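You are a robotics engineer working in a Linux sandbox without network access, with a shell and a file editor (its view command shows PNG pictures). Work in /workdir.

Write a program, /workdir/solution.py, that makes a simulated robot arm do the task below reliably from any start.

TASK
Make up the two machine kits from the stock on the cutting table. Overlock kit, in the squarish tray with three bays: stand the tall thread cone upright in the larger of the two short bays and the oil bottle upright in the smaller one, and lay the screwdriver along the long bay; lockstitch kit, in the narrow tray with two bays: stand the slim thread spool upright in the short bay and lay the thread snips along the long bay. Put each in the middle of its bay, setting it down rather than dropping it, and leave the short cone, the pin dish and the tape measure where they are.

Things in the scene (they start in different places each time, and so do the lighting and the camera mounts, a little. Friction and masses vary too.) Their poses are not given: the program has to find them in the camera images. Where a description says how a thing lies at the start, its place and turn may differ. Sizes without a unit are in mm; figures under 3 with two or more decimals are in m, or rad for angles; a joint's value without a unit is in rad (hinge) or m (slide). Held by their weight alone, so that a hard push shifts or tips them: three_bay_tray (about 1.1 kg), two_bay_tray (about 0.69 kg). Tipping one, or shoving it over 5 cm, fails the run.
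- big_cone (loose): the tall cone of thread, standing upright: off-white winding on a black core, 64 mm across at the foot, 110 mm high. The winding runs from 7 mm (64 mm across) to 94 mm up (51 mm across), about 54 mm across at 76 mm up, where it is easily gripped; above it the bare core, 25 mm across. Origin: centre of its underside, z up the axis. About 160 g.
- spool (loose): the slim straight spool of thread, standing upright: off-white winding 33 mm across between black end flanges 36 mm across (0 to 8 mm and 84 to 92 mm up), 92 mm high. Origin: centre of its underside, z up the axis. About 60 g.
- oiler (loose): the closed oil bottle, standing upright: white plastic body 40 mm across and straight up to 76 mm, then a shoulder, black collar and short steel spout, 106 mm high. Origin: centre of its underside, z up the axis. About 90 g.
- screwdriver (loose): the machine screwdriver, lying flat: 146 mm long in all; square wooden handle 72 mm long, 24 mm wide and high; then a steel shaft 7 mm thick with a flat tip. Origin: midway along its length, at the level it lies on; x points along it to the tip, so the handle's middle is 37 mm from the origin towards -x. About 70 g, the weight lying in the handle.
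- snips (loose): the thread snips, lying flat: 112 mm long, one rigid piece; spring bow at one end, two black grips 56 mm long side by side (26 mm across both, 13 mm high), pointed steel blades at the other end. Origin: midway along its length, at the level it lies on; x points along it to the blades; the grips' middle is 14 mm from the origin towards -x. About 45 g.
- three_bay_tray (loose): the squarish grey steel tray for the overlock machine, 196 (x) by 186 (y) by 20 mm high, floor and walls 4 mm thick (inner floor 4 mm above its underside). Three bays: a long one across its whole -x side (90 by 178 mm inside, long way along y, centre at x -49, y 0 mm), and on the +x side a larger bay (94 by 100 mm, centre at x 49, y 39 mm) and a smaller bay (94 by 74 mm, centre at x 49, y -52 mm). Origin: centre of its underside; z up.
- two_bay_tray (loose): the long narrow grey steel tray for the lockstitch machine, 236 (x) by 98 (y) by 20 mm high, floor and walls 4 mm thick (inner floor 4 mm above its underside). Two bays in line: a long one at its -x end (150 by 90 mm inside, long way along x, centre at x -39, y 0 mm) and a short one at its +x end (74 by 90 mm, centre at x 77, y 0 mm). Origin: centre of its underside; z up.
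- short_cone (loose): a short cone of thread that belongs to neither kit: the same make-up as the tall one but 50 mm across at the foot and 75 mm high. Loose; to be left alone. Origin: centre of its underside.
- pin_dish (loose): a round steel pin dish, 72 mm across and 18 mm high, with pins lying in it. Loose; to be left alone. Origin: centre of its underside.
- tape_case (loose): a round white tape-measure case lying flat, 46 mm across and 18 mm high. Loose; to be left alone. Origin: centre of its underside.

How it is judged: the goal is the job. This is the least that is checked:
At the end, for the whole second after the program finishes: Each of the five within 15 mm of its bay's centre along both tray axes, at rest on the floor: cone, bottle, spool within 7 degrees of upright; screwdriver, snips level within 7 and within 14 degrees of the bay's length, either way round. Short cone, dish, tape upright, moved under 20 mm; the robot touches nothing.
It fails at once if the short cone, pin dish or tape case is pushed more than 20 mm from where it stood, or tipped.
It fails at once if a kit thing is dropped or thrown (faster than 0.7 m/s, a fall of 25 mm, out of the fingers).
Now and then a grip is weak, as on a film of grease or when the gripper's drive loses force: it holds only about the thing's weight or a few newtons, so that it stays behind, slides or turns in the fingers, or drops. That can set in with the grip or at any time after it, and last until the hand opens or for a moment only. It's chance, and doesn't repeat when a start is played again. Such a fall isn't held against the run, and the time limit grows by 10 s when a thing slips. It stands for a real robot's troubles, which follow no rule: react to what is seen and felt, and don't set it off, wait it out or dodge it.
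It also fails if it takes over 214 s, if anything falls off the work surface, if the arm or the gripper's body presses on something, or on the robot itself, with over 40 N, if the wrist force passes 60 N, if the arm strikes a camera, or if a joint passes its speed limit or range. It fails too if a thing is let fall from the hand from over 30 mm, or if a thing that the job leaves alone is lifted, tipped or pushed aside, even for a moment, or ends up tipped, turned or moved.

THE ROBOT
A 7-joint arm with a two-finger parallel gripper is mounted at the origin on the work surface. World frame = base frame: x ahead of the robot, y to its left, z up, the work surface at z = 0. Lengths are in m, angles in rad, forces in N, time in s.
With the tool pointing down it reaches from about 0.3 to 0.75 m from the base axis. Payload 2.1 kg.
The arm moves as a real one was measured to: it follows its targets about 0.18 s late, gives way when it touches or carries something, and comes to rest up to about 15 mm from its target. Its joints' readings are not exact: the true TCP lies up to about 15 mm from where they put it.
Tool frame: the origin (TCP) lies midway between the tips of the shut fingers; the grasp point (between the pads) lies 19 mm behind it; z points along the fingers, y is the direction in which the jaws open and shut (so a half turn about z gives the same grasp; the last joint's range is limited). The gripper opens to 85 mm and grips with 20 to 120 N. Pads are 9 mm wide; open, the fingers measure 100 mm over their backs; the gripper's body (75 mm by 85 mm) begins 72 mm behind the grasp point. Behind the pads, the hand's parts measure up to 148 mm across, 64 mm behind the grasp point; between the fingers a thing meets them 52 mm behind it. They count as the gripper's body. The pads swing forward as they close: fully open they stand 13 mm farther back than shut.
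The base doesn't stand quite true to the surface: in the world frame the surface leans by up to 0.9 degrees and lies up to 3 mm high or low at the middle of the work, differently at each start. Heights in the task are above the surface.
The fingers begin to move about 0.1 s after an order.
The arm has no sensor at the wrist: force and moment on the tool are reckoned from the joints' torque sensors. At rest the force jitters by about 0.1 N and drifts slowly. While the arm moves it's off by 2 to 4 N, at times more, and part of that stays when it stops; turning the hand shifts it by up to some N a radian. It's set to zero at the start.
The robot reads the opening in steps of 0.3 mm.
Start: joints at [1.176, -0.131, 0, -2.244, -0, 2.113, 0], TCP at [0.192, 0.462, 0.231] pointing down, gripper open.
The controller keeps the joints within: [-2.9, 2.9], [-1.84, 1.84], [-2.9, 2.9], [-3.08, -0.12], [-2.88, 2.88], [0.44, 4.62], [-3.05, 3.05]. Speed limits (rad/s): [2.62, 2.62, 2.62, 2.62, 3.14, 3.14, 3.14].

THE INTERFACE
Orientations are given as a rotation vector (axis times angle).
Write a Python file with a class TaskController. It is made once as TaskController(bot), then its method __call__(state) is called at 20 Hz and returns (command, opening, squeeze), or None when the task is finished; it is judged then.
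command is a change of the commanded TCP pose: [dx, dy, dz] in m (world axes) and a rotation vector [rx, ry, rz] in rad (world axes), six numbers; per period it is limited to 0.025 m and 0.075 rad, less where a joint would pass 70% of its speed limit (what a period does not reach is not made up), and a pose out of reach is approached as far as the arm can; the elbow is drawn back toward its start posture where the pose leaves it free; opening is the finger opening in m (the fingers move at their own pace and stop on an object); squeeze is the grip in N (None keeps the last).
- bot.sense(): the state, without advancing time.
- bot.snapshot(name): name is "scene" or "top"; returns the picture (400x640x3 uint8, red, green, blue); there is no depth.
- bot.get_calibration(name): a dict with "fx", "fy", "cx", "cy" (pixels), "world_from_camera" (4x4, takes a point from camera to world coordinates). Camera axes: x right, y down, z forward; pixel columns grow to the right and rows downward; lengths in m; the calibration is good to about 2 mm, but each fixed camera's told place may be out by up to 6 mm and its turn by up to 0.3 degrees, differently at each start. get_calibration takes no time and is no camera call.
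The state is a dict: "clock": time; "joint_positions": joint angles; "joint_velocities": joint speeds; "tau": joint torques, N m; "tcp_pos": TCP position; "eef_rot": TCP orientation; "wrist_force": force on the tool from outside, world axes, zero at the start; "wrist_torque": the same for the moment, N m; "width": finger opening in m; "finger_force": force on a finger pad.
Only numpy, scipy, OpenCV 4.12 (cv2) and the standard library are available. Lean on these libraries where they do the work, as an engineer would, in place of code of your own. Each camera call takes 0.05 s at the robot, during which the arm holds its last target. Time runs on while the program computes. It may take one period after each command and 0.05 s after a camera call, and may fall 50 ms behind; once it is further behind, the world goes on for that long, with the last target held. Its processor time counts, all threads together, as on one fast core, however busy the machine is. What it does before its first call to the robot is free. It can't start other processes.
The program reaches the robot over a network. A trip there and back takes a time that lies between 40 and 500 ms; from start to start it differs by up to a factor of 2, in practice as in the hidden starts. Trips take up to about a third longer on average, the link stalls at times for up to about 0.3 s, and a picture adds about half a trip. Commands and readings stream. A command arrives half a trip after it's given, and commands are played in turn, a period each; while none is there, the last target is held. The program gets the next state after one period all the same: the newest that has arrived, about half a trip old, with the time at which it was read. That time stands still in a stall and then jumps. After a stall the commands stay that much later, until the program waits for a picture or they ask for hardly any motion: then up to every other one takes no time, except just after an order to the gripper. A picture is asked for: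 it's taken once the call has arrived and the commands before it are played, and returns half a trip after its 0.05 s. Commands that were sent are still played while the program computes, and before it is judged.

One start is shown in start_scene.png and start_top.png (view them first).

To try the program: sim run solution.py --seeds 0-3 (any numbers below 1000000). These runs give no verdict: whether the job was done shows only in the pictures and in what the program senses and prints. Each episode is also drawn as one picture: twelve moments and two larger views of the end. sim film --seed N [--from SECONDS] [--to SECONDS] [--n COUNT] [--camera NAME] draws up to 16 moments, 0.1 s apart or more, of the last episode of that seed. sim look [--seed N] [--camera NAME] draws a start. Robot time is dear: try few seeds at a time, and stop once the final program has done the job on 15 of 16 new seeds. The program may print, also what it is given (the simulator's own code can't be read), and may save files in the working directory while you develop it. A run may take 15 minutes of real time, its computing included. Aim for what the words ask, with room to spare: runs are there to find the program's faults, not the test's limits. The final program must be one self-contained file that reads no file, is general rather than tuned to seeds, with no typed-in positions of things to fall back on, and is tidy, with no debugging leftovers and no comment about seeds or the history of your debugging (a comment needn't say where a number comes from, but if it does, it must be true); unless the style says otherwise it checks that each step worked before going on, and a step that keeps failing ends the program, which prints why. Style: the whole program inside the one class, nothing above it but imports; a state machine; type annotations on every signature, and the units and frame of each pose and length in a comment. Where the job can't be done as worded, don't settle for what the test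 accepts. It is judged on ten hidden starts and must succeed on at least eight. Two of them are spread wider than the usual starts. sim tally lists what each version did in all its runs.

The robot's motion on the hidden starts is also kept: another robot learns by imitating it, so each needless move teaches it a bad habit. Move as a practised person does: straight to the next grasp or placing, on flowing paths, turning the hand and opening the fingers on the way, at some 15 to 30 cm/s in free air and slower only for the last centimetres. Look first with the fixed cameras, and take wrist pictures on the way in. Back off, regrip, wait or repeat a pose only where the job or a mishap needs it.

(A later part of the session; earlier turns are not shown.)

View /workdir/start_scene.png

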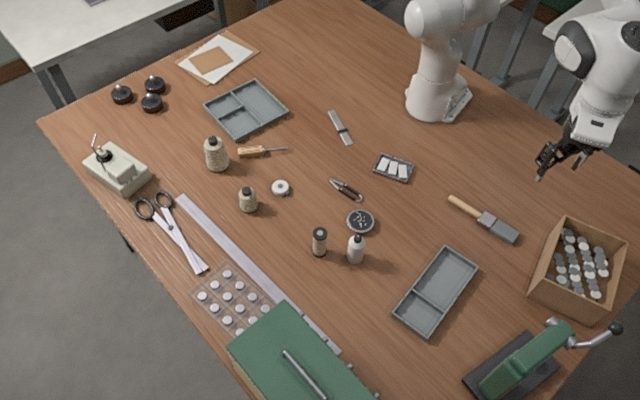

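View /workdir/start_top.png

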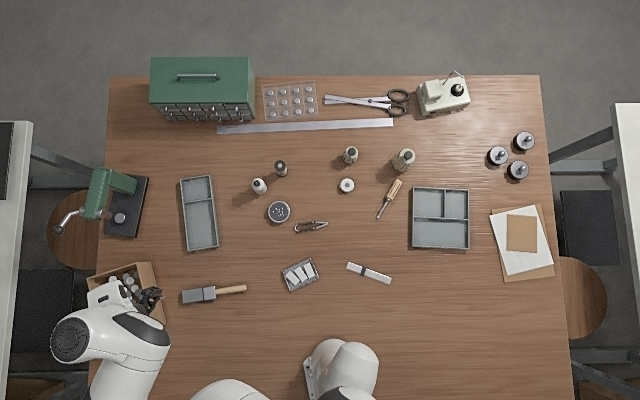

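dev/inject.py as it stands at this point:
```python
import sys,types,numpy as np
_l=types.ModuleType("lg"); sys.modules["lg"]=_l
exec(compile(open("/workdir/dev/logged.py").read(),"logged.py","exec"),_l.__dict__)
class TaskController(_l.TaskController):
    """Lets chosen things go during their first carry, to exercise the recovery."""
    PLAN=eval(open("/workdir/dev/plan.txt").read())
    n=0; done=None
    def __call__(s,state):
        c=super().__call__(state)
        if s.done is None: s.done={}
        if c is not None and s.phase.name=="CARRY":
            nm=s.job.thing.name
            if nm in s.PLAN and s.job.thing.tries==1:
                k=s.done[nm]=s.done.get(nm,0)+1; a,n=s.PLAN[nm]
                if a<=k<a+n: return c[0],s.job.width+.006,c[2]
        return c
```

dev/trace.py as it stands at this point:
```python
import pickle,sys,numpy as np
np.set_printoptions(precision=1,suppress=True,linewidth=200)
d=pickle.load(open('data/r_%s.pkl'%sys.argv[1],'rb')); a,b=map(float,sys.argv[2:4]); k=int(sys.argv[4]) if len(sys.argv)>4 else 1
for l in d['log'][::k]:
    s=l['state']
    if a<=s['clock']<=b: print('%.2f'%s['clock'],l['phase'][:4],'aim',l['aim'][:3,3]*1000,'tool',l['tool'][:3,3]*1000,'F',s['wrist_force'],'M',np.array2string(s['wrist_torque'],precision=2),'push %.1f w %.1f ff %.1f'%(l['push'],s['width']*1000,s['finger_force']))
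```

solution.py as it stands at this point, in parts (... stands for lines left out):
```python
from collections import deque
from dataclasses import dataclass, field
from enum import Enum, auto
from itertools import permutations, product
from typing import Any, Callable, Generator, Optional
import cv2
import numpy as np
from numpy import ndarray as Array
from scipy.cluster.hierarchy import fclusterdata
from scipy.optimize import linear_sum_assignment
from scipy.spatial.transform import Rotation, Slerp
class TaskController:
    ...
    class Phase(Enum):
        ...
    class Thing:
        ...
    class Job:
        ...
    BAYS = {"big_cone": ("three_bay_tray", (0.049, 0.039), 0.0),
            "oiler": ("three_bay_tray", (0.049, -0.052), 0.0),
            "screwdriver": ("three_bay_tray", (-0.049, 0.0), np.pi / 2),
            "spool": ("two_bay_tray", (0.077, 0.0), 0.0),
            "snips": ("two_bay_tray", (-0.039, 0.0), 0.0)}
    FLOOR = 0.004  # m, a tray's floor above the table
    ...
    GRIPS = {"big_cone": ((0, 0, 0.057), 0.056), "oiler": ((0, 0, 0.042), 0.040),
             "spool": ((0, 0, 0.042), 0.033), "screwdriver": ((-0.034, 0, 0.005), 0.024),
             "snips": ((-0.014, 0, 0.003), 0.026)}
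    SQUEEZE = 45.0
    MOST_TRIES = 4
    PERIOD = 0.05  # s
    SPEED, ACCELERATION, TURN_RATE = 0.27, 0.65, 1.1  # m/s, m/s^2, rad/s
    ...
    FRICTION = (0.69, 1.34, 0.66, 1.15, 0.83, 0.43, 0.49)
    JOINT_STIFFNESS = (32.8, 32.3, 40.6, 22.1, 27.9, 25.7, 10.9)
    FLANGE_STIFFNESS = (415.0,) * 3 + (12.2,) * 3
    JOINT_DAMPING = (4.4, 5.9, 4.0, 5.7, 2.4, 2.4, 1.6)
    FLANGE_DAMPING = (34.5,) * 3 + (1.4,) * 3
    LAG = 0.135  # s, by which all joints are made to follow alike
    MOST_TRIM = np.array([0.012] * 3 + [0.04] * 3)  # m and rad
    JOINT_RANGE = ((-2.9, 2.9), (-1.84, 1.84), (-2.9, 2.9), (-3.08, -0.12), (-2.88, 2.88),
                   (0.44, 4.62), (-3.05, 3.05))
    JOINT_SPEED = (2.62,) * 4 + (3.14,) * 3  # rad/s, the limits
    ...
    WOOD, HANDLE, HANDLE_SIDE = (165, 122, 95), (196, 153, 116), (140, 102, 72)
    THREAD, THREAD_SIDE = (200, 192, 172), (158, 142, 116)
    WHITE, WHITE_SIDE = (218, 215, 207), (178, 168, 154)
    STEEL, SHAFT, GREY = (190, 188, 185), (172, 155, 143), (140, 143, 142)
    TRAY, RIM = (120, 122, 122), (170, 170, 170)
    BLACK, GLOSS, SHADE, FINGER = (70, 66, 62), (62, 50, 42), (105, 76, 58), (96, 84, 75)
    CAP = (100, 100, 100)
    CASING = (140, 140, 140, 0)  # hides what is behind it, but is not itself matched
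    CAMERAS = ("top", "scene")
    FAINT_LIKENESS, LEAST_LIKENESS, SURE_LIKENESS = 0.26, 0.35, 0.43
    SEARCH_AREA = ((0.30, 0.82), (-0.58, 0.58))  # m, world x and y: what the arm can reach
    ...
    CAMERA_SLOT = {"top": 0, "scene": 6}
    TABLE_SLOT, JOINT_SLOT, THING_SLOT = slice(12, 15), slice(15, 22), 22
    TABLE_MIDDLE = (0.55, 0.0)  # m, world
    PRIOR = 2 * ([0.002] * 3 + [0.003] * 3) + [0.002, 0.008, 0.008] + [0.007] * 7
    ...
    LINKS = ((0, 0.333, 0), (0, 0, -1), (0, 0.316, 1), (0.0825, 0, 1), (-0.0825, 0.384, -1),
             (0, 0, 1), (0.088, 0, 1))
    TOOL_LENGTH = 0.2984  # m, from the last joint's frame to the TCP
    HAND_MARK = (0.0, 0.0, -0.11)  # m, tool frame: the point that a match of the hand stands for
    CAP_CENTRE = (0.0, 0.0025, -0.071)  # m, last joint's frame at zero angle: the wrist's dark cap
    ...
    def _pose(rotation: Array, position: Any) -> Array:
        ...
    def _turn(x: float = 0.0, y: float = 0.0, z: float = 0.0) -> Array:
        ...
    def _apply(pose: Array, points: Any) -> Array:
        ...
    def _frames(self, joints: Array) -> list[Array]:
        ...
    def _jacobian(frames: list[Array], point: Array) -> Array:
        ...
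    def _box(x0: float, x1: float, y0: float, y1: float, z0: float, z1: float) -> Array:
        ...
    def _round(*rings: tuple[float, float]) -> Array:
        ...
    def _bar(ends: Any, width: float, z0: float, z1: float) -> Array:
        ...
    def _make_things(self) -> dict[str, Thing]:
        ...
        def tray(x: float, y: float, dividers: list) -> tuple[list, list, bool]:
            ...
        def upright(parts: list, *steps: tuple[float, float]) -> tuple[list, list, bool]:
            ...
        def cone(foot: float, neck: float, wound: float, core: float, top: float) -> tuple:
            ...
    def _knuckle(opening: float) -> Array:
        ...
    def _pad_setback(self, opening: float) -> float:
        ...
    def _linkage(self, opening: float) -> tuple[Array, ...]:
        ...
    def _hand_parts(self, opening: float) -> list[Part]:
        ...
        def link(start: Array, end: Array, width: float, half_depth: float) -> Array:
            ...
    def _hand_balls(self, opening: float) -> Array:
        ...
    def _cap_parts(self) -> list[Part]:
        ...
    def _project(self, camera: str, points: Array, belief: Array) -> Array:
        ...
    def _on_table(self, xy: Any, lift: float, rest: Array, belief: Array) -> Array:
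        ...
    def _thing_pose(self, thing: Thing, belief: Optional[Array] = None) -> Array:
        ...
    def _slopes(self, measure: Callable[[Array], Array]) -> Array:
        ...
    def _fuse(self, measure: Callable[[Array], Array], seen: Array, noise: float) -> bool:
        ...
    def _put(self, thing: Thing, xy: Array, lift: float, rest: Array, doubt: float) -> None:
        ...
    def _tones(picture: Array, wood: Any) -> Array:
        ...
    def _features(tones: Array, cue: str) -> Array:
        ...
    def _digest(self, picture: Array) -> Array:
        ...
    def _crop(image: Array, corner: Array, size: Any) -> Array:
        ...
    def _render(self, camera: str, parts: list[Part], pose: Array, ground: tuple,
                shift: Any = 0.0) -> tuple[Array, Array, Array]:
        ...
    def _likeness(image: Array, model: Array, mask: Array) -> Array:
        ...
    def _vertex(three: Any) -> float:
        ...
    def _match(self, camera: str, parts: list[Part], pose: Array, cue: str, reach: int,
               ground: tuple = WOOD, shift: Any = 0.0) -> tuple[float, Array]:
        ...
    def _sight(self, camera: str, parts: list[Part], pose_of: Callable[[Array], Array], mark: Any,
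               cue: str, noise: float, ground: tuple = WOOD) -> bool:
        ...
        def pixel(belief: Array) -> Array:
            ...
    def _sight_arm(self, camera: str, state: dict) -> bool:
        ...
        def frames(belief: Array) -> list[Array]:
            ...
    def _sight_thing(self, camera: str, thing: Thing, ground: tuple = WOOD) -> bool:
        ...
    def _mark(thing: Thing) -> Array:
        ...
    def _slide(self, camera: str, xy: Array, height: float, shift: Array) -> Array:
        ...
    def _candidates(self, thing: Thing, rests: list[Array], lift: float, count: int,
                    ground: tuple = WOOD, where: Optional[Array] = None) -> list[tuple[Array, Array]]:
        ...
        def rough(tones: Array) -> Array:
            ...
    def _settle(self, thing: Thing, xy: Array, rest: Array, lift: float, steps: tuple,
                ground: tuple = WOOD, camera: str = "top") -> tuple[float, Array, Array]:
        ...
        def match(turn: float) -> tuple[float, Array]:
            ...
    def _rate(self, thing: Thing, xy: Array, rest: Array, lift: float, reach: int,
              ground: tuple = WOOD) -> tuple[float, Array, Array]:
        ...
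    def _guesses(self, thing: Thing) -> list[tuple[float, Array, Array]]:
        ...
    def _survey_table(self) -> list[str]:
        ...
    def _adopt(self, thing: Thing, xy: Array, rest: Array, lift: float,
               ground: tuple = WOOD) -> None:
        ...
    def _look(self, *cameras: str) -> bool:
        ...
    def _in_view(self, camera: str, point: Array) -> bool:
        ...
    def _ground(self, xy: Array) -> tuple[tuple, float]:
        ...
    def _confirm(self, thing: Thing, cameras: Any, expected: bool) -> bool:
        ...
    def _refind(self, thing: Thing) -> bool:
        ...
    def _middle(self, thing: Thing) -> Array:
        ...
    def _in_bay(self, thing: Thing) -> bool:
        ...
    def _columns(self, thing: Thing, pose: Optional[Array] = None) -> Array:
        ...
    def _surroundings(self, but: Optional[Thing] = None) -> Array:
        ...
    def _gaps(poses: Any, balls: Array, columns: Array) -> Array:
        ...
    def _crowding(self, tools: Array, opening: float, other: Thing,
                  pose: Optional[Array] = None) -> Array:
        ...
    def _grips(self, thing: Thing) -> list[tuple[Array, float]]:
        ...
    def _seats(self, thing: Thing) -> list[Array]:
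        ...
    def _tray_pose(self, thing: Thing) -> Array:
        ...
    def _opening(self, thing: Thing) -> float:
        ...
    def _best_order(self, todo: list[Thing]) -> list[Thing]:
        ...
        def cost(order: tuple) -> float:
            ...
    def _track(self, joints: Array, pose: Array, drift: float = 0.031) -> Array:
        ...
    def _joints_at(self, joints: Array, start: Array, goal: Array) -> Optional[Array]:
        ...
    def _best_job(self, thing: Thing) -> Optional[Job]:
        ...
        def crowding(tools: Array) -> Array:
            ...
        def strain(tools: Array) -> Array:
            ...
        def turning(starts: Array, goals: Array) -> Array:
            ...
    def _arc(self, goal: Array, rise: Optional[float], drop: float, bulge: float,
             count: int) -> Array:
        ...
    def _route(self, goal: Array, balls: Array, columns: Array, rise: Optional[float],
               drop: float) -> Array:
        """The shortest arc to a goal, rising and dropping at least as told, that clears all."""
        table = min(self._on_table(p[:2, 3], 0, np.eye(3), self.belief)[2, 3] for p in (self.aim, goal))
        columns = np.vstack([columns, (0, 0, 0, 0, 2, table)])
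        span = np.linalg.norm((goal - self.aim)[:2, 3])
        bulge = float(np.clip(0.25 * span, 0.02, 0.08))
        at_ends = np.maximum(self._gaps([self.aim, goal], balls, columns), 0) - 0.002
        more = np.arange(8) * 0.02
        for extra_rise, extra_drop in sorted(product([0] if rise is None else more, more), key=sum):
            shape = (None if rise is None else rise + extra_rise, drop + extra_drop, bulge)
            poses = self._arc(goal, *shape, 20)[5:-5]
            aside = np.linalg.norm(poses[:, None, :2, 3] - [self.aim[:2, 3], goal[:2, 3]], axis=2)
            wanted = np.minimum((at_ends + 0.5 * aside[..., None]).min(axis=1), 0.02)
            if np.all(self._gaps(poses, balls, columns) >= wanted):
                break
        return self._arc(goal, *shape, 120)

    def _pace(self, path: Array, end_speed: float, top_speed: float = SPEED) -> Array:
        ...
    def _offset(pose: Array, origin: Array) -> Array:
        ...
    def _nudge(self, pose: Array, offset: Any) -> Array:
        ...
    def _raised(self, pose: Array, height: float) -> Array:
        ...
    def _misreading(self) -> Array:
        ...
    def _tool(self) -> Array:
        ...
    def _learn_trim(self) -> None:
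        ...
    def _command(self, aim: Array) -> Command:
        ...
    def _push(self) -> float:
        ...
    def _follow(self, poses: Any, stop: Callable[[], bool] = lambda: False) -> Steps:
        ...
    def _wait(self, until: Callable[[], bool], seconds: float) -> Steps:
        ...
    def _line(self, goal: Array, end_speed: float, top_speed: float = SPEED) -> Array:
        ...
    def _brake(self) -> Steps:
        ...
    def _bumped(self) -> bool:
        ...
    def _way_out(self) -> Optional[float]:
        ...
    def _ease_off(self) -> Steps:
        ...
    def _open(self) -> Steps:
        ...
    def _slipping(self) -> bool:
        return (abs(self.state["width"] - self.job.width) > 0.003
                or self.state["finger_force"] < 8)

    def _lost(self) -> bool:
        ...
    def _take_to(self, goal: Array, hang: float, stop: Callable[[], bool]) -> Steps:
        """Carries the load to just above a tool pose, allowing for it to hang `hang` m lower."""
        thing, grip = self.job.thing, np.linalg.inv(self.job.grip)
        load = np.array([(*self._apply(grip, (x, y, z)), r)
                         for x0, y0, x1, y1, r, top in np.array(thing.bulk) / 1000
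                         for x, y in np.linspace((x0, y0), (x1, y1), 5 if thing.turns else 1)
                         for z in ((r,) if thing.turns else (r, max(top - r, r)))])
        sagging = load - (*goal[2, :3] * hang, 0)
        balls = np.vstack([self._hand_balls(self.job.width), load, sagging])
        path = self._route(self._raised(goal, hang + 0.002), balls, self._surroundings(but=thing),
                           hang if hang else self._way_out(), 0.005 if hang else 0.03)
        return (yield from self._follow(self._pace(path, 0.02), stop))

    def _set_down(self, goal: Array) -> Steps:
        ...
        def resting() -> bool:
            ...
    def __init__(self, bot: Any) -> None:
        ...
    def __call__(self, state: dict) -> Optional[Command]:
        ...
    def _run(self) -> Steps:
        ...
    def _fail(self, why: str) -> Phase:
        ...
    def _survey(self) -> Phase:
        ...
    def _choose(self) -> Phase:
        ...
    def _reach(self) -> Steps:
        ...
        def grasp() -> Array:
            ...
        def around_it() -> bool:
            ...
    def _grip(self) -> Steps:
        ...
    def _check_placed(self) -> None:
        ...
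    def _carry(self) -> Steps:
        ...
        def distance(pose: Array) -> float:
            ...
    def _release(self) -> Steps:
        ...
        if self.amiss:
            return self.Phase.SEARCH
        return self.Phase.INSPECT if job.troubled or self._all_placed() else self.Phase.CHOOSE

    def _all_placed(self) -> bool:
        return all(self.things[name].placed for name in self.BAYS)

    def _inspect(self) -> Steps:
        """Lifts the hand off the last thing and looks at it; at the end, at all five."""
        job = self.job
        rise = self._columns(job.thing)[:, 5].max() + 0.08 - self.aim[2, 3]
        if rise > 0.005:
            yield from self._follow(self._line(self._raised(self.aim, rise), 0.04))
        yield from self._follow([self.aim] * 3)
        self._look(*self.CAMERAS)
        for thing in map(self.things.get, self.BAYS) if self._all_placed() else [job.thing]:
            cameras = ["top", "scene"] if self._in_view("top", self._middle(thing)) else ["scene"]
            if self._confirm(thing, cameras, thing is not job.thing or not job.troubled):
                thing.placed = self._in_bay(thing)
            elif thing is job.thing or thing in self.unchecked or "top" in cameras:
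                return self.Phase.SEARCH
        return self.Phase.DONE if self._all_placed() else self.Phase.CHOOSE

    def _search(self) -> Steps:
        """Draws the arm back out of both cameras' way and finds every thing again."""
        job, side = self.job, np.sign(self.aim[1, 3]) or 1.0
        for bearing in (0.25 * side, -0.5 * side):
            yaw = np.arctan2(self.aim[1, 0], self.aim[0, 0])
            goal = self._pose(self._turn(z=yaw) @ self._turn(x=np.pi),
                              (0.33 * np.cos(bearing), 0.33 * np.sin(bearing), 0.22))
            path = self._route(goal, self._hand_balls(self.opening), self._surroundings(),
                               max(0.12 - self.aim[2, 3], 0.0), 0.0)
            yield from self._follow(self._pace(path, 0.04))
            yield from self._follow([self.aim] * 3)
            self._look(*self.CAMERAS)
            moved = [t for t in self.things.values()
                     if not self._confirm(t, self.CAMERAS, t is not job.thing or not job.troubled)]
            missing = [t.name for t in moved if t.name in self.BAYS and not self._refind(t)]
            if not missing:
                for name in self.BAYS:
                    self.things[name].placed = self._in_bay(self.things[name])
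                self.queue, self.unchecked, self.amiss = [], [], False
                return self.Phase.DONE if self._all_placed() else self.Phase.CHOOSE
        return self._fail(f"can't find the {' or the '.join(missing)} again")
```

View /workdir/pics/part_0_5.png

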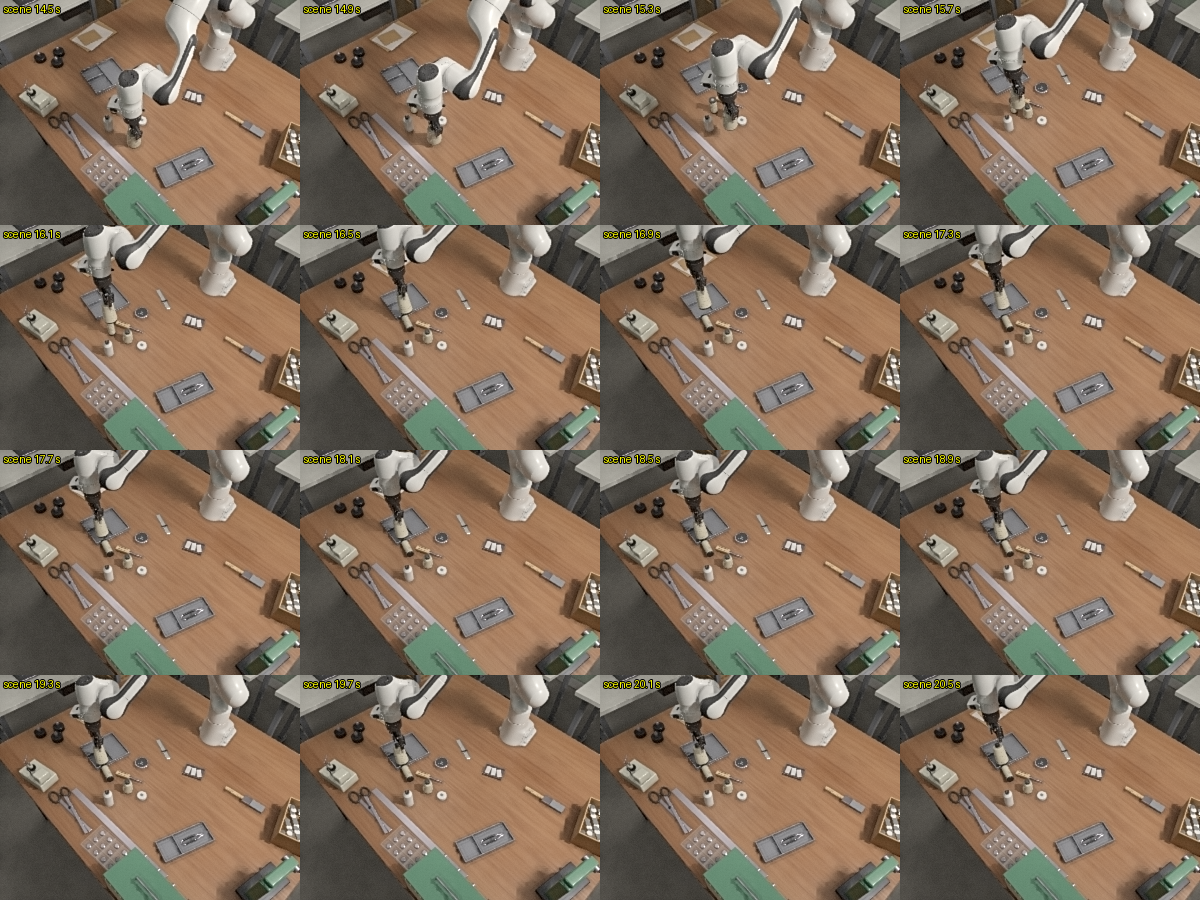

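```bash
cd /workdir && cat > dev/p3.py <<'E'
s=open('solution.py').read()
def rep(a,b):
    global s
    assert s.count(a)==1,(s.count(a),a); s=s.replace(a,b)
def between(a,b,new):
    global s
    i=s.index(a); j=s.index(b,i); s=s[:i]+new+s[j:]
rep('''               drop: float) -> Array:
        """The shortest arc to a goal, rising and dropping at least as told, that clears all."""
''','''               drop: float, room: float = 0.02) -> Array:
        """The lowest arc to a goal, rising and dropping at least as told, on which the balls keep
        `room` m from the columns."""
''')
rep(".min(axis=1), 0.02)",".min(axis=1), room)")
rep('''        path = self._route(self._raised(goal, hang + 0.002), balls, self._surroundings(but=thing),
                           hang if hang else self._way_out(), 0.005 if hang else 0.03)
''','''        room = 0.02 if hang or thing.turns else 0.035  # a tall thing may slide down unfelt
        path = self._route(self._raised(goal, hang + 0.002), balls, self._surroundings(but=thing),
                           hang if hang else self._way_out(), 0.005 if hang else 0.03, room)
''')
rep('self.job.width) > 0.003','self.job.width) > 0.002')
between('    def _inspect(','    def _search(','''    def _inspect(self) -> Steps:
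        """Lifts the hand off the last thing and looks at all five."""
        job = self.job
        rise = self._columns(job.thing)[:, 5].max() + 0.08 - self.aim[2, 3]
        if rise > 0.005:
            yield from self._follow(self._line(self._raised(self.aim, rise), 0.04))
        yield from self._follow([self.aim] * 3)
        self._look(*self.CAMERAS)
        for thing in map(self.things.get, self.BAYS):
            cameras = [c for c in self.CAMERAS if self._in_view(c, self._middle(thing))]
            if self._confirm(thing, cameras or ["scene"], thing is not job.thing or not job.troubled):
                thing.placed = self._in_bay(thing)
            elif (thing is job.thing or "top" in cameras or (cameras and not thing.placed)
                  or (thing in self.unchecked and self._all_placed())):
                return self.Phase.SEARCH
        return self.Phase.DONE if self._all_placed() else self.Phase.CHOOSE

''')
open('solution.py','w').write(s)
E
python3 dev/p3.py; export OPENBLAS_NUM_THREADS=1; python3 dev/offline.py 5 2>&1 | tail -8; sim run dev/inject.py --seeds 5-6
```

```text
                                                             ^^^^^^^^^^^^^^^^^^
  File "/workdir/solution.py", line 1161, in _grip
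    self._check_placed()
    ~~~~~~~~~~~~~~~~~~^^
  File "/workdir/solution.py", line 1176, in _check_placed
    if self._confirm(thing, cameras, expected=True):
       ~~~~~~~~~~~~~^^^^^^^^^^^^^^^^^^^^^^^^^^^^^^^
TypeError: C._confirm() got an unexpected keyword argument 'expected'
seed 5: ran (100.01 s, 6.67 s of it while the program computed)
  peaks (forces smoothed over 0.04 s; joint_speed as a share of its limit): {'wrist_N': 20.1, 'joint_speed': 0.66}
  printed:
          look True [0.3 0.3] [0.8 1.8] [0.3 0. ] step [-3.6  0.8 -2.7]
    7.7 CARRY snips err [-1.4 -0.3  2.3] w 23.2 ff 46 push -1.9 cpu 0.04
    9.8 RELEASE snips err [-1.   1.5 -5. ] w 23.2 ff 46 push 4.9 cpu 0.00
          look True [ 0.3 -0. ] [-0.2  1. ] [0.3 0.5] step [-0.4  0.9 -1.4]
    14.0 CARRY big_cone err [-0.8 -0.7  0.3] w 52.2 ff 51 push 0.4 cpu 0.08
    The big_cone slipped.
    Lost the big_cone.
    16.6 RELEASE big_cone err [ 0.5 -2.2 39.6] w 0.7 ff 0 push -0.1 cpu 0.00
    17.4 INSPECT big_cone err [-1.  -2.2 -3.3] w 58.5 ff 0 push 2.3 cpu 0.00
          confirm['top', 'scene'] big_cone False 0.03 [ 37.3 382.9] up 1.0 [664.4  87.4]
    18.5 SEARCH big_cone err [-0.3 -0.4 -2.9] w 85.1 ff 0 push 1.7 cpu 0.05
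          confirm('top', 'scene') big_cone False 0.03 [ 38.6 382.9] up 1.0 [664.1  87.1]
          confirm('top', 'scene') spool False 0.11 [  93.1 -401. ] up 1.0 [ 620.2 -106. ]
          confirm('top', 'scene') oiler True 0.85 [ 92.4 348.5] up 1.0 [698.3 -45. ]
          confirm('top', 'scene') screwdriver True 0.58 [ 33.7 239. ] yaw 120.9 [534.6 -78.1]
          confirm('top', 'scene') snips True 0.54 [1.9 1.4] yaw 179.1 [550.5 341.1]
          refind big_cone True 0.76 [-11.7  99. ] up -0.1 [ 571.3 -186.2]
          refind spool True 0.69 [ 225.  -391.5] up 0.0 [ 748.3 -138.8]
    26.7 CARRY oiler err [-2.   0.5  1.6] w 38.4 ff 47 push -0.4 cpu 0.05
    The oiler slipped.
    Lost the oiler.
    29.4 RELEASE oiler err [2.6 1.2 6.3] w 0.0 ff 0 push 0.5 cpu 0.00
    30.1 INSPECT oiler err [-0.9 -1.8 -1.9] w 43.3 ff 0 push -0.2 cpu 0.00
          confirm['top', 'scene'] big_cone True 0.76 [-12.5  99.3] up -0.1 [ 570.8 -185.8]
          confirm['scene'] oiler False 0.12 [0.1 0.2] up 1.0 [ 554.3 -375.3]
    32.1 SEARCH oiler err [ 0.7 -0.7 -2.2] w 69.9 ff 0 push -1.0 cpu 0.08
          confirm('top', 'scene') big_cone True 0.76 [-11.5  99.1] up -0.1 [ 570.8 -185.9]
          confirm('top', 'scene') spool True 0.70 [ 223.7 -392.2] up 0.0 [ 747.1 -139. ]
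          confirm('top', 'scene') oiler False 0.12 [0.5 0.1] up 1.0 [ 554.3 -375.3]
          confirm('top', 'scene') screwdriver True 0.58 [ 34.6 239. ] yaw 120.8 [534.5 -78.1]
          confirm('top', 'scene') snips True 0.54 [1.9 1.4] yaw 179.0 [550.2 341. ]
          refind oiler True 0.69 [ -77.2 -180.4] up 0.0 [ 450.6 -542.5]
          look True [ 0.1 -0.1] [ 4.  -1.1]! [-0.1 -0.1] step [ 0.1 -0.   0. ]
    40.2 CARRY big_cone err [-0.3  0.2  3.8] w 51.6 ff 47 push 0.6 cpu 0.05
    44.2 RELEASE big_cone err [-8.8  3.2 -3.1] w 51.6 ff 49 push 19.1 cpu 0.00
          look False [-0.2  4.1]! step [0. 0. 0.]
    Could not get the fingers around the screwdriver.
    44.7 SEARCH screwdriver err [ 4.7 -0.6 -4.9] w 69.9 ff 0 push 9.1 cpu 0.04
          confirm('top', 'scene') big_cone False 0.08 [-0.  -0.2] up 1.0 [ 567.4 -285.4]
          confirm('top', 'scene') spool True 0.69 [ 223.5 -392.1] up 0.0 [ 746.9 -138.9]
          confirm('top', 'scene') oiler True 0.69 [ -78.1 -181.8] up 0.0 [ 450.4 -543.9]
          confirm('top', 'scene') screwdriver True 0.62 [ 35.5 238.6] yaw 120.4 [534.8 -78.6]
          confirm('top', 'scene') snips True 0.54 [1.9 1.3] yaw 178.8 [550.2 340.8]
          refind big_cone True 0.62 [-138.    68.7] up -0.1 [ 441.  -197.4]
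          look False [ 0.8 -0.8] [-0.1  0.4] [  9.2 -12.9]! step [-0.   0.   0.2]
    52.0 CARRY big_cone err [-2.7  0.4  0.8] w 51.9 ff 48 push -4.9 cpu 0.05
    54.8 RELEASE big_cone err [-2.7  3.9 -2.9] w 51.9 ff 49 push 15.2 cpu 0.00
    Could not get the fingers around the screwdriver.
    55.6 SEARCH screwdriver err [ 2.4 -6.4 -2.9] w 70.9 ff 0 push 7.6 cpu 0.04
          confirm('top', 'scene') big_cone False 0.07 [-0.1 -0.2] up 1.0 [ 567.3 -285.1]
          confirm('top', 'scene') spool True 0.69 [ 223.9 -392.1] up 0.0 [ 747.  -138.7]
          confirm('top', 'scene') oiler True 0.68 [ -78.  -184.3] up 0.0 [ 450.4 -546.2]
          confirm('top', 'scene') screwdriver True 0.63 [ 35.6 238.7] yaw 120.3 [534.6 -78.3]
          confirm('top', 'scene') snips True 0.54 [1.8 1.4] yaw 178.9 [550.  341.3]
          refind big_cone True 0.56 [-164.4   90.2] up -0.1 [ 417.8 -172.2]
          look False [ 0.5 -0.6] [0.1 0.9] step [ 0.1 -0.   0.2]
    63.5 CARRY big_cone err [-0.7  0.  -0.3] w 52.2 ff 46 push -0.0 cpu 0.04
    67.0 RELEASE big_cone err [-6.7  1.4 -3.4] w 52.2 ff 48 push 15.0 cpu 0.00
          look False  step [0. 0. 0.]
    Could not get the fingers around the screwdriver.
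    67.5 SEARCH screwdriver err [ 3.9 -6.6 -2.5] w 71.6 ff 0 push 7.3 cpu 0.03
          confirm('top', 'scene') big_cone False 0.09 [-0.6 -0.1] up 1.0 [ 567.4 -284.9]
          confirm('top', 'scene') spool True 0.69 [ 223.6 -392.1] up 0.0 [ 746.6 -138.7]
          confirm('top', 'scene') oiler True 0.69 [ -78.2 -180.4] up 0.0 [ 450.3 -541.8]
          confirm('top', 'scene') screwdriver True 0.63 [ 34.2 238.3] yaw 120.6 [534.5 -78.3]
          confirm('top', 'scene') snips True 0.54 [1.8 1.4] yaw 178.9 [549.9 341.3]
          refind big_cone True 0.47 [-109.8  -40.9] up -0.1 [ 453.3 -309.4]
    75.1 CARRY screwdriver err [-0.   1.  -0.8] w 21.5 ff 46 push -1.4 cpu 0.04
    78.0 RELEASE screwdriver err [-1.7 -4.6 -5.9] w 21.5 ff 47 push 5.2 cpu 0.00
    Bad grip on the oiler: 0 mm, 0 N.
    84.0 INSPECT oiler err [ 0.4 -0.3 -0.4] w 44.6 ff 0 push 0.1 cpu 0.00
          look False [0.8 0.2] step [-0.1 -0.1  0.1]
          confirm['top', 'scene'] big_cone True 0.29 [-109.7  -40.9] up -0.1 [ 453.5 -309.2]
          confirm['scene'] oiler True 0.61 [ -79.3 -176.8] up 0.0 [ 449.9 -537.9]
          confirm['top', 'scene'] screwdriver True 0.45 [0.1 0. ] yaw 88.4 [ 465.5 -308.7]
          confirm['top', 'scene'] spool True 0.69 [ 223.6 -391.9] up 0.0 [ 746.9 -138.6]
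          confirm['top', 'scene'] snips True 0.55 [1.8 1.4] yaw 178.8 [550.1 341.1]
    Bad grip on the oiler: 0 mm, 0 N.
    90.1 INSPECT oiler err [-1.8  0.9 -0.6] w 49.8 ff 0 push 0.4 cpu 0.00
          look False  step [0. 0. 0.]
          confirm['top', 'scene'] big_cone True 0.28 [-109.7  -40.9] up -0.1 [ 453.5 -309.2]
          confirm['scene'] oiler True 0.61 [ -79.2 -177.2] up 0.0 [ 450.  -538.4]
          confirm['top', 'scene'] screwdriver True 0.45 [0.2 0.3] yaw 88.5 [ 465.6 -308.4]
          confirm['top', 'scene'] spool True 0.70 [ 223.4 -392.1] up 0.0 [ 746.8 -138.7]
          confirm['top', 'scene'] snips True 0.55 [1.8 1.4] yaw 178.9 [550.1 341.1]
    Bad grip on the oiler: 0 mm, 0 N.
    96.2 INSPECT oiler err [-0.7  1.6 -0.6] w 50.9 ff 0 push -0.4 cpu 0.00
          look False  step [0. 0. 0.]
          confirm['top', 'scene'] big_cone True 0.28 [-109.7  -40.9] up -0.1 [ 453.5 -309.3]
          confirm['scene'] oiler True 0.60 [ -78.8 -177.7] up 0.0 [ 450.3 -538.9]
          confirm['top', 'scene'] screwdriver True 0.45 [ 0.2 -0.1] yaw 88.2 [ 465.6 -308.8]
          confirm['top', 'scene'] spool True 0.69 [ 223.6 -392. ] up 0.0 [ 747.  -138.7]
          confirm['top', 'scene'] snips True 0.54 [1.9 1.3] yaw 178.9 [550.2 341.1]
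    Giving up: 4 tries did not get the oiler into its bay.
    98.3 FAILED oiler err [ 0.6 -1.7 -0.7] w 56.1 ff 0 push 0.5 cpu 0.20
    id 950039 joints [-0.4 -0.7  5.8 -4.2  7.8 -2.4  0.2]
seed 6: ran (60.22 s, 4.83 s of it while the program computed)
  peaks (forces smoothed over 0.04 s; joint_speed as a share of its limit): {'wrist_N': 7.08, 'joint_speed': 0.56}
  printed:
          look True [-1.1  0.2] [-1.   0.9] [0.8 0.7] step [-2.8  4.  -3. ]
    7.3 CARRY oiler err [-0.1  0.8  0.7] w 38.4 ff 46 push -0.3 cpu 0.04
    The oiler slipped.
    Lost the oiler.
    9.7 RELEASE oiler err [ 2.9 -2.2 -1.2] w 0.0 ff 0 push 1.2 cpu 0.00
    10.3 INSPECT oiler err [0.9 0.2 1.7] w 47.1 ff 0 push 0.7 cpu 0.00
          look True [0.8 0.9] [-0.4  0.1] [0.7 0.2] step [-0.9  2.  -0.8]
          confirm['top', 'scene'] big_cone True 0.87 [  40.2 -464.6] up 1.0 [584.7 -69.6]
          confirm['scene'] oiler False 0.15 [ 0.  -1.7] up 1.0 [577.9 304.4]
    12.1 SEARCH oiler err [ 1.3  1.3 -1.3] w 69.9 ff 0 push -0.9 cpu 0.06
          confirm('top', 'scene') big_cone True 0.86 [  39.7 -464. ] up 1.0 [584.7 -69.9]
          confirm('top', 'scene') spool True 0.69 [  7.7 378.9] up 1.0 [639.6 143.5]
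          confirm('top', 'scene') oiler False 0.15 [-0.2 -0.7] up 1.0 [577.9 304.4]
          confirm('top', 'scene') screwdriver True 0.63 [  54.5 -160.8] yaw 7.7 [525.2 200.5]
          confirm('top', 'scene') snips True 0.63 [-39.  301.1] yaw 56.7 [469.1  84.7]
          refind oiler True 0.76 [  43.8 -136.8] up 0.0 [609.7 164.8]
    18.8 CARRY snips err [-1.9 -0.8  2.3] w 23.5 ff 46 push -1.5 cpu 0.04
    21.5 RELEASE snips err [-0.9 -0.1 -4.2] w 23.5 ff 46 push 1.9 cpu 0.00
          confirm[] snips False 0.76 [-0.1 -0.1] yaw -0.0 [ 473.6 -218.8]
    24.8 CARRY big_cone err [-1.9  1.1  1.5] w 52.6 ff 51 push -1.7 cpu 0.04
    The big_cone slipped.
    Lost the big_cone.
    27.1 RELEASE big_cone err [ 0.6 27.4 30.7] w 0.0 ff 0 push 0.6 cpu 0.00
    27.9 INSPECT big_cone err [1.5 1.1 1.5] w 62.3 ff 0 push 1.3 cpu 0.00
          confirm['top', 'scene'] big_cone False 0.05 [  39.8 -463.8] up 1.0 [584.8 -69.9]
    28.6 SEARCH big_cone err [0.2 1.4 0.5] w 85.1 ff 0 push 1.1 cpu 0.05
          confirm('top', 'scene') big_cone False 0.07 [  39.6 -463.8] up 1.0 [584.9 -69.9]
          confirm('top', 'scene') spool True 0.70 [  8.  378.6] up 1.0 [639.7 143.4]
          confirm('top', 'scene') oiler True 0.77 [  41.9 -135.2] up 0.0 [608.  166.5]
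          confirm('top', 'scene') screwdriver False 0.18 [  54.4 -160.7] yaw 7.6 [525.2 200.4]
          confirm('top', 'scene') snips True 0.58 [ 3.  -1.4] yaw -0.7 [ 476.7 -220.6]
          refind big_cone True 0.49 [-216. -462.] up -0.1 [330.6 -45.8]
          refind screwdriver True 0.63 [  44.8 -151.6] yaw -13.8 [516.3 210.4]
    36.4 CARRY big_cone err [-0.2  0.6  3.1] w 51.2 ff 46 push 0.9 cpu 0.05
    39.6 RELEASE big_cone err [ 2.5  3.9 -2.9] w 51.2 ff 47 push 6.5 cpu 0.00
    43.9 CARRY screwdriver err [-1.7  1.3  0.7] w 22.1 ff 46 push -0.2 cpu 0.07
    The screwdriver slipped.
    Lost the screwdriver.
    46.1 RELEASE screwdriver err [ 0.6  1.3 32.6] w 0.0 ff 0 push 0.8 cpu 0.00
    46.6 INSPECT screwdriver err [-0.1 -0.5 -1.8] w 32.2 ff 0 push 0.8 cpu 0.00
          confirm['scene'] big_cone True 0.67 [ 0.8 -2.1] up 1.0 [587.  393.1]
          confirm['top', 'scene'] oiler True 0.77 [  41.4 -134.7] up 0.0 [608.  166.8]
          confirm['top', 'scene'] screwdriver False 0.08 [  44.7 -151.4] yaw -13.8 [516.6 210.3]
    47.4 SEARCH screwdriver err [ 0.4  0.9 -3.5] w 48.1 ff 0 push -0.2 cpu 0.15
          confirm('top', 'scene') big_cone True 0.54 [ 0.5 -3.6] up 1.0 [586.7 391.3]
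          confirm('top', 'scene') spool True 0.70 [  7.8 378.1] up 1.0 [639.6 143.2]
          confirm('top', 'scene') oiler True 0.78 [  41.3 -134.3] up 0.0 [607.7 166.9]
          confirm('top', 'scene') screwdriver False 0.09 [  44.7 -151.2] yaw -13.8 [516.5 210.3]
          confirm('top', 'scene') snips True 0.59 [ 3.3 -1.4] yaw -0.7 [ 477.  -220.2]
          refind screwdriver True 0.49 [264.1  38.8] yaw -85.3 [751.9 380.1]
    54.2 CARRY oiler err [-0.5 -0.8  1.2] w 37.7 ff 45 push 2.5 cpu 0.05
    58.3 RELEASE oiler err [-0.  -0.6 -3. ] w 37.7 ff 46 push 3.0 cpu 0.00
    Giving up: the screwdriver is out of reach.
    58.7 FAILED None err [-0.8  0.3 -2.7] w 48.8 ff 0 push 3.0 cpu 0.11
    id 962983 joints [ 0.5  1.1  7.9 -3.6 11.1  0.3 -0.3]
seed 5 drawn, picture: /workdir/pics/film_44_5.png
seed 6 drawn, picture: /workdir/pics/film_44_6.png
2 run
```

View /workdir/pics/film_44_5.png

View /workdir/pics/film_44_6.png

```bash
cd /workdir && sim film --seed 5 --from 39 --to 46.5 --n 16 --camera scene; python3 dev/trace.py 950039 38.5 45 3;  python3 dev/trace.py 950039 80.5 84 3
```

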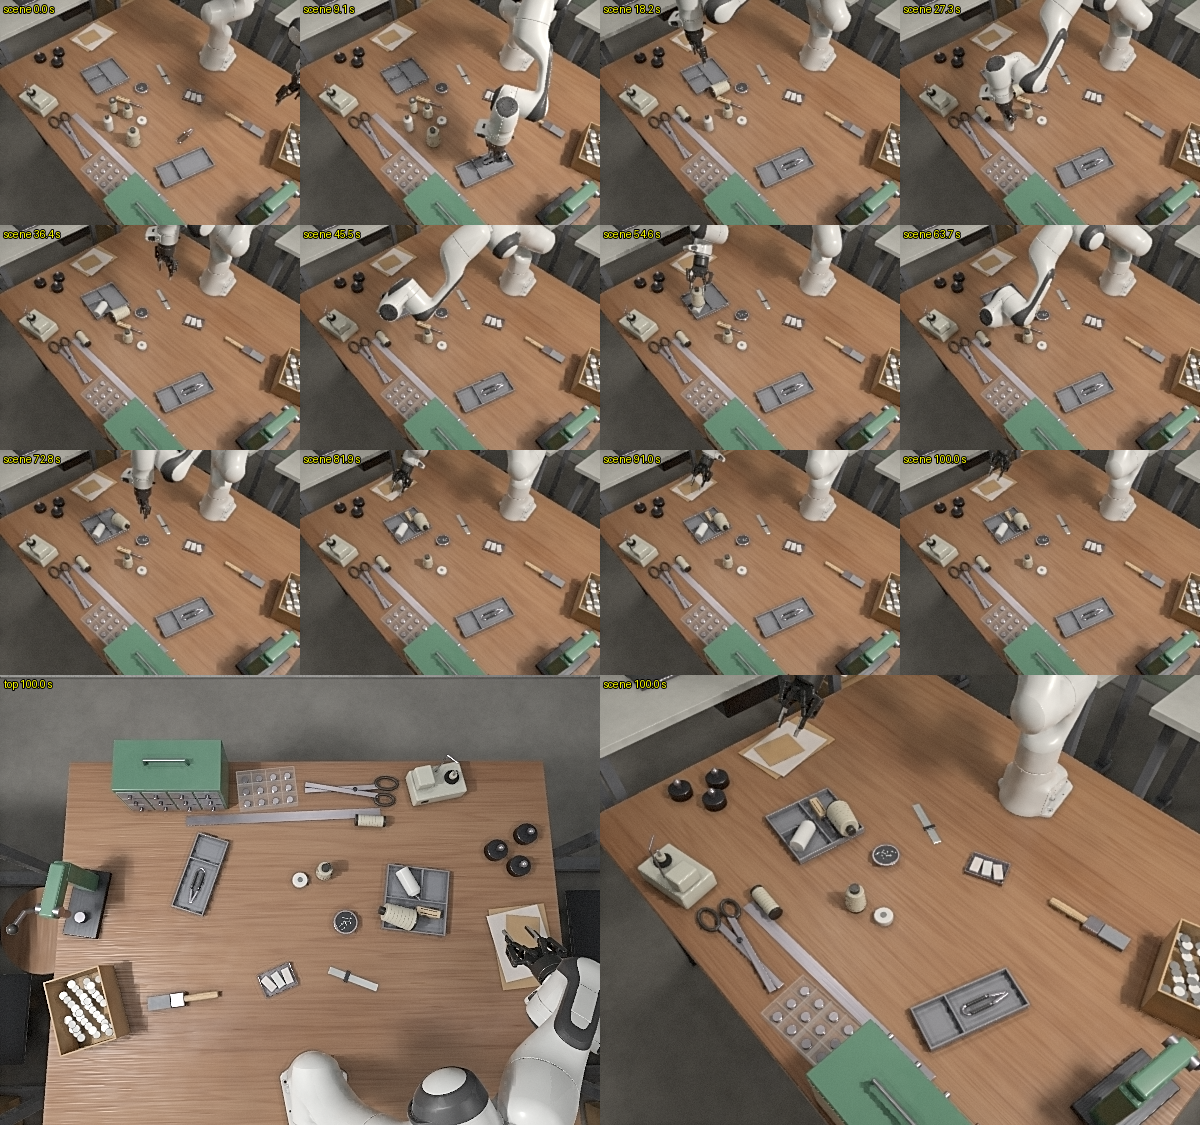

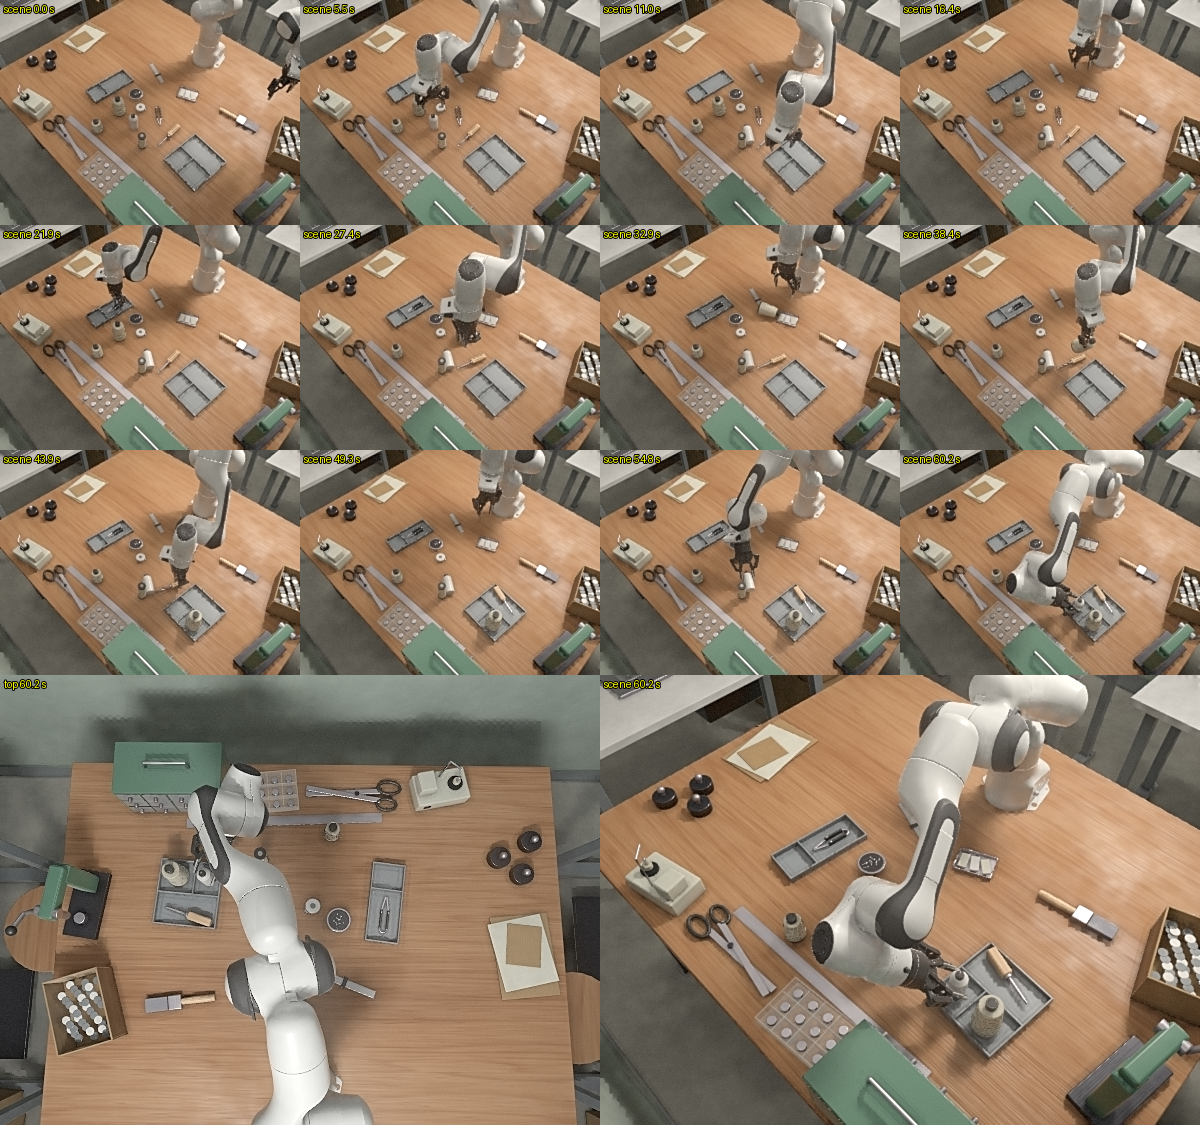

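```text
picture: /workdir/pics/part_1_5.png
38.60 REAC aim [ 508.  -177.7   21.1] tool [ 504.2 -174.8   80. ] F [ 0.2 -2.8  1. ] M [-0.71  0.69 -0.23] push 0.7 w 72.0 ff 0.0
38.74 REAC aim [ 508.  -177.7   14.9] tool [ 506.1 -175.9   61.9] F [ 0.8 -2.   0.8] M [-0.33  0.43 -0.29] push 0.6 w 72.0 ff 0.0
38.90 REAC aim [ 508.  -177.7   12. ] tool [ 505.1 -176.3   38.5] F [ 0.6 -1.7  1. ] M [-0.17  0.41 -0.27] push -0.1 w 72.0 ff 0.0
39.04 REAC aim [ 508.  -177.7   12. ] tool [ 504.9 -176.3   23.1] F [ 0.4 -1.   0.4] M [-0.02  0.56 -0.16] push -0.6 w 72.0 ff 0.0
39.20 CARR aim [ 508.1 -177.8   13.9] tool [ 508.4 -178.     8.2] F [ 0.7 -1.6  2.2] M [ 0.02  0.32 -0.25] push 0.6 w 72.0 ff 0.0
40.33 CARR aim [ 508.1 -177.8   28.9] tool [ 508.4 -178.     8.2] F [-0.3 -0.9  1.6] M [ 0.04  0.64 -0.09] push 0.5 w 51.6 ff 47.3
40.48 CARR aim [ 508.1 -177.8   56.4] tool [ 508.4 -178.     8.2] F [-0.3 -0.9  1.5] M [ 0.03  0.64 -0.09] push 0.6 w 51.6 ff 47.3
40.64 CARR aim [ 508.4 -178.6   73.5] tool [ 508.4 -178.     8.3] F [-0.1 -0.9  0.4] M [ 0.07  0.8  -0.1 ] push -0.3 w 51.6 ff 47.2
40.78 CARR aim [ 509.7 -181.8   79.9] tool [ 507.5 -176.8   10.4] F [ 0.1 -2.  -1.9] M [-0.36  1.01 -0.19] push -2.3 w 51.6 ff 47.2
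40.93 CARR aim [ 510.8 -184.7   83.4] tool [ 505.4 -176.5   25. ] F [-1.1 -1.7 -1.6] M [-0.26  1.32 -0.01] push -2.3 w 51.6 ff 47.2
41.09 CARR aim [ 511.9 -187.4   85.9] tool [ 507.1 -179.8   52.5] F [ 0.8 -1.5  0.1] M [-0.13  0.51 -0.32] push -2.2 w 51.6 ff 47.2
41.24 CARR aim [ 513.  -190.1   88.1] tool [ 508.5 -181.5   71.4] F [ 1.9 -0.4 -1. ] M [ 0.    0.28 -0.38] push -2.3 w 51.6 ff 47.2
41.38 CARR aim [ 514.1 -192.8   89.9] tool [ 509.7 -183.4   78.4] F [ 1.3 -0.8 -0.8] M [-0.04  0.46 -0.26] push -2.4 w 51.6 ff 47.2
41.54 CARR aim [ 515.4 -196.1   92. ] tool [ 511.6 -185.5   79.7] F [ 1.2 -0.5 -1.5] M [ 0.02  0.45 -0.23] push -1.9 w 51.6 ff 47.2
41.69 CARR aim [ 517.3 -200.8   94.6] tool [ 513.7 -186.2   80.1] F [ 0.8 -0.4 -2.3] M [ 0.03  0.58 -0.14] push -1.1 w 51.6 ff 47.2
41.84 CARR aim [ 520.2 -207.9   98. ] tool [ 516.7 -187.8   82.8] F [ 1.2 -0.1 -1.6] M [ 0.09  0.43 -0.14] push -0.1 w 51.6 ff 47.2
41.99 CARR aim [ 524.5 -218.6  102.2] tool [ 519.2 -191.2   85.9] F [ 1.1  0.1 -0.7] M [ 0.35  0.33 -0.13] push 0.1 w 51.6 ff 47.2
42.13 CARR aim [ 528.7 -229.3  105.5] tool [ 519.  -195.5   87.2] F [ 0.5 -0.4 -1.6] M [ 0.08  0.4  -0.1 ] push -0.7 w 51.6 ff 47.2
42.29 CARR aim [ 533.  -239.9  108.1] tool [ 519.  -200.9   89.9] F [ 0.1 -0.7 -2.7] M [-0.17  0.15 -0.11] push -1.4 w 51.6 ff 47.2
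42.44 CARR aim [ 537.3 -250.6  110.1] tool [ 520.8 -210.3   94.4] F [ 0.5  0.2 -2.8] M [ 0.24 -0.02 -0.12] push -1.0 w 51.6 ff 47.1
42.58 CARR aim [ 541.6 -261.3  111.3] tool [ 524.6 -222.5  101.3] F [ 1.   0.1 -1.7] M [ 0.38 -0.24 -0.11] push -0.4 w 51.6 ff 47.1
42.74 CARR aim [ 545.9 -271.9  111.6] tool [ 530.1 -235.7  108.4] F [ 1.7  1.3 -1.9] M [ 0.89 -0.78 -0.4 ] push 0.0 w 51.6 ff 47.1
42.89 CARR aim [ 550.1 -282.6  110.6] tool [ 536.3 -244.1  112.2] F [ 2.3  0.7 -3.8] M [ 0.67 -1.46 -0.18] push -1.5 w 51.6 ff 47.1
43.04 CARR aim [ 554.4 -293.2  107. ] tool [ 541.9 -253.   113.4] F [ 2.8  1.7 -3.4] M [ 1.07 -1.7  -0.35] push -2.0 w 51.6 ff 47.1
43.19 CARR aim [ 556.9 -299.4   94.5] tool [ 546.8 -263.2  113.3] F [ 2.6  2.7 -4. ] M [ 1.46 -1.93 -0.63] push -2.1 w 51.6 ff 47.1
43.34 CARR aim [ 556.9 -299.4   82.1] tool [ 551.2 -273.9  112.1] F [ 3.4  2.  -3.9] M [ 1.46 -2.06 -0.4 ] push -1.8 w 51.6 ff 47.1
43.49 CARR aim [ 556.9 -299.4   74.2] tool [ 555.4 -284.7  109.8] F [4.4 3.5 1.5] M [ 0.89 -1.55 -0.39] push 0.3 w 51.6 ff 47.7
43.64 CARR aim [ 556.9 -299.4   69.1] tool [ 560.1 -295.4  108.8] F [4.8 4.5 7.8] M [-0.27 -0.45 -0.46] push 8.2 w 51.6 ff 48.5
43.79 CARR aim [ 556.9 -299.4   68.4] tool [ 565.1 -300.6  108.2] F [ 4.2  3.1 11. ] M [-1.26 -0.03 -0.16] push 13.3 w 51.6 ff 48.7
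43.94 CARR aim [ 556.9 -299.4   81.3] tool [ 565.7 -302.4  108.3] F [ 3.7  4.3 13.7] M [-1.33  0.45 -0.43] push 16.9 w 51.6 ff 48.9
44.09 CARR aim [ 556.9 -299.4  100.3] tool [ 565.7 -302.5  108.3] F [ 3.8  4.6 15.1] M [-1.5   0.59 -0.45] push 18.6 w 51.6 ff 49.0
44.24 SEAR aim [ 556.9 -299.4  107. ] tool [ 552.2 -298.8  110.1] F [ 4.7  3.8 14.3] M [-1.46  0.29 -0.09] push 9.1 w 51.6 ff 48.9
44.88 SEAR aim [ 556.8 -299.3  122. ] tool [ 549.9 -298.   110.7] F [ 4.6  0.9 -4.7] M [ 1.68 -2.55  0.36] push -2.8 w 72.0 ff 0.0
80.65 REAC aim [ 404.5 -549.6   10.1] tool [ 403.6 -538.8   62.8] F [-2.6 -7.9 -2.2] M [-1.08  2.   -2.54] push -2.7 w 56.1 ff 0.0
80.80 REAC aim [ 404.5 -549.6    4.7] tool [ 397.6 -548.    44.3] F [-3.6 -6.5 -1.9] M [-0.94  1.85 -2.25] push -2.7 w 56.1 ff 0.0
80.94 REAC aim [ 404.5 -549.6    3.3] tool [ 398.  -547.4   25.9] F [-4.1 -7.4 -2.4] M [-1.08  2.06 -2.78] push -2.4 w 56.1 ff 0.0
81.09 REAC aim [ 404.5 -549.6    3.3] tool [ 400.7 -545.2   12.7] F [-3.2 -5.9 -1.5] M [-0.97  1.76 -2.3 ] push -1.7 w 56.1 ff 0.0
81.25 REAC aim [ 404.5 -549.6    3.3] tool [ 403.1 -544.8    5.8] F [-4.3 -5.8  0. ] M [-1.06  1.5  -2.32] push 0.0 w 56.1 ff 0.0
81.40 REAC aim [ 404.5 -549.6    3.3] tool [ 404.6 -544.9    2.5] F [-4.7 -5.   1.1] M [-1.01  1.22 -2.06] push 1.8 w 56.1 ff 0.5
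81.55 REAC aim [ 404.5 -549.6    3.3] tool [ 405.  -545.7    2.9] F [-4.4 -4.4 -0.6] M [-0.78  1.74 -1.92] push 1.6 w 56.1 ff 0.0
81.70 GRIP aim [ 404.4 -549.7    3.2] tool [ 404.9 -549.7    3.9] F [-4.  -3.8 -0.9] M [-0.65  1.75 -1.66] push 1.1 w 56.1 ff 0.0
82.83 GRIP aim [ 404.4 -549.7    3.2] tool [ 404.9 -549.7    3.9] F [-3.7 -4.9 -0.8] M [-0.76  1.7  -1.98] push 1.0 w 0.0 ff 0.1
82.97 GRIP aim [ 404.4 -549.7    3.2] tool [ 404.9 -549.7    3.9] F [-3.7 -4.9 -0.8] M [-0.76  1.7  -1.98] push 0.8 w 0.0 ff 0.1
83.12 GRIP aim [ 404.4 -549.7    3.2] tool [ 404.8 -549.6    3.9] F [-3.7 -5.  -0.7] M [-0.8   1.65 -2.  ] push -0.3 w 0.0 ff 0.2
83.28 GRIP aim [ 404.4 -549.7    3.2] tool [ 404.7 -549.4    4. ] F [-3.3 -5.2 -0.8] M [-0.82  1.64 -2.03] push -0.8 w 0.0 ff 0.1
83.42 GRIP aim [ 404.4 -549.7    3.2] tool [ 404.6 -549.1    3.9] F [-3.8 -5.4 -0.7] M [-0.87  1.66 -2.15] push -0.6 w 0.0 ff 0.1
83.57 GRIP aim [ 404.4 -549.7    3.2] tool [ 404.5 -549.1    3.9] F [-3.6 -5.5 -0.5] M [-0.89  1.58 -2.16] push 0.1 w 0.0 ff 0.1
83.72 GRIP aim [ 404.4 -549.7    3.2] tool [ 404.4 -549.1    3.9] F [-3.5 -5.1 -0.6] M [-0.82  1.61 -2.02] push 0.2 w 0.7 ff 0.1
83.87 GRIP aim [ 404.4 -549.7    3.2] tool [ 404.3 -549.3    4.1] F [-3.5 -4.9 -0.8] M [-0.76  1.69 -1.93] push 0.0 w 20.8 ff 0.0
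```

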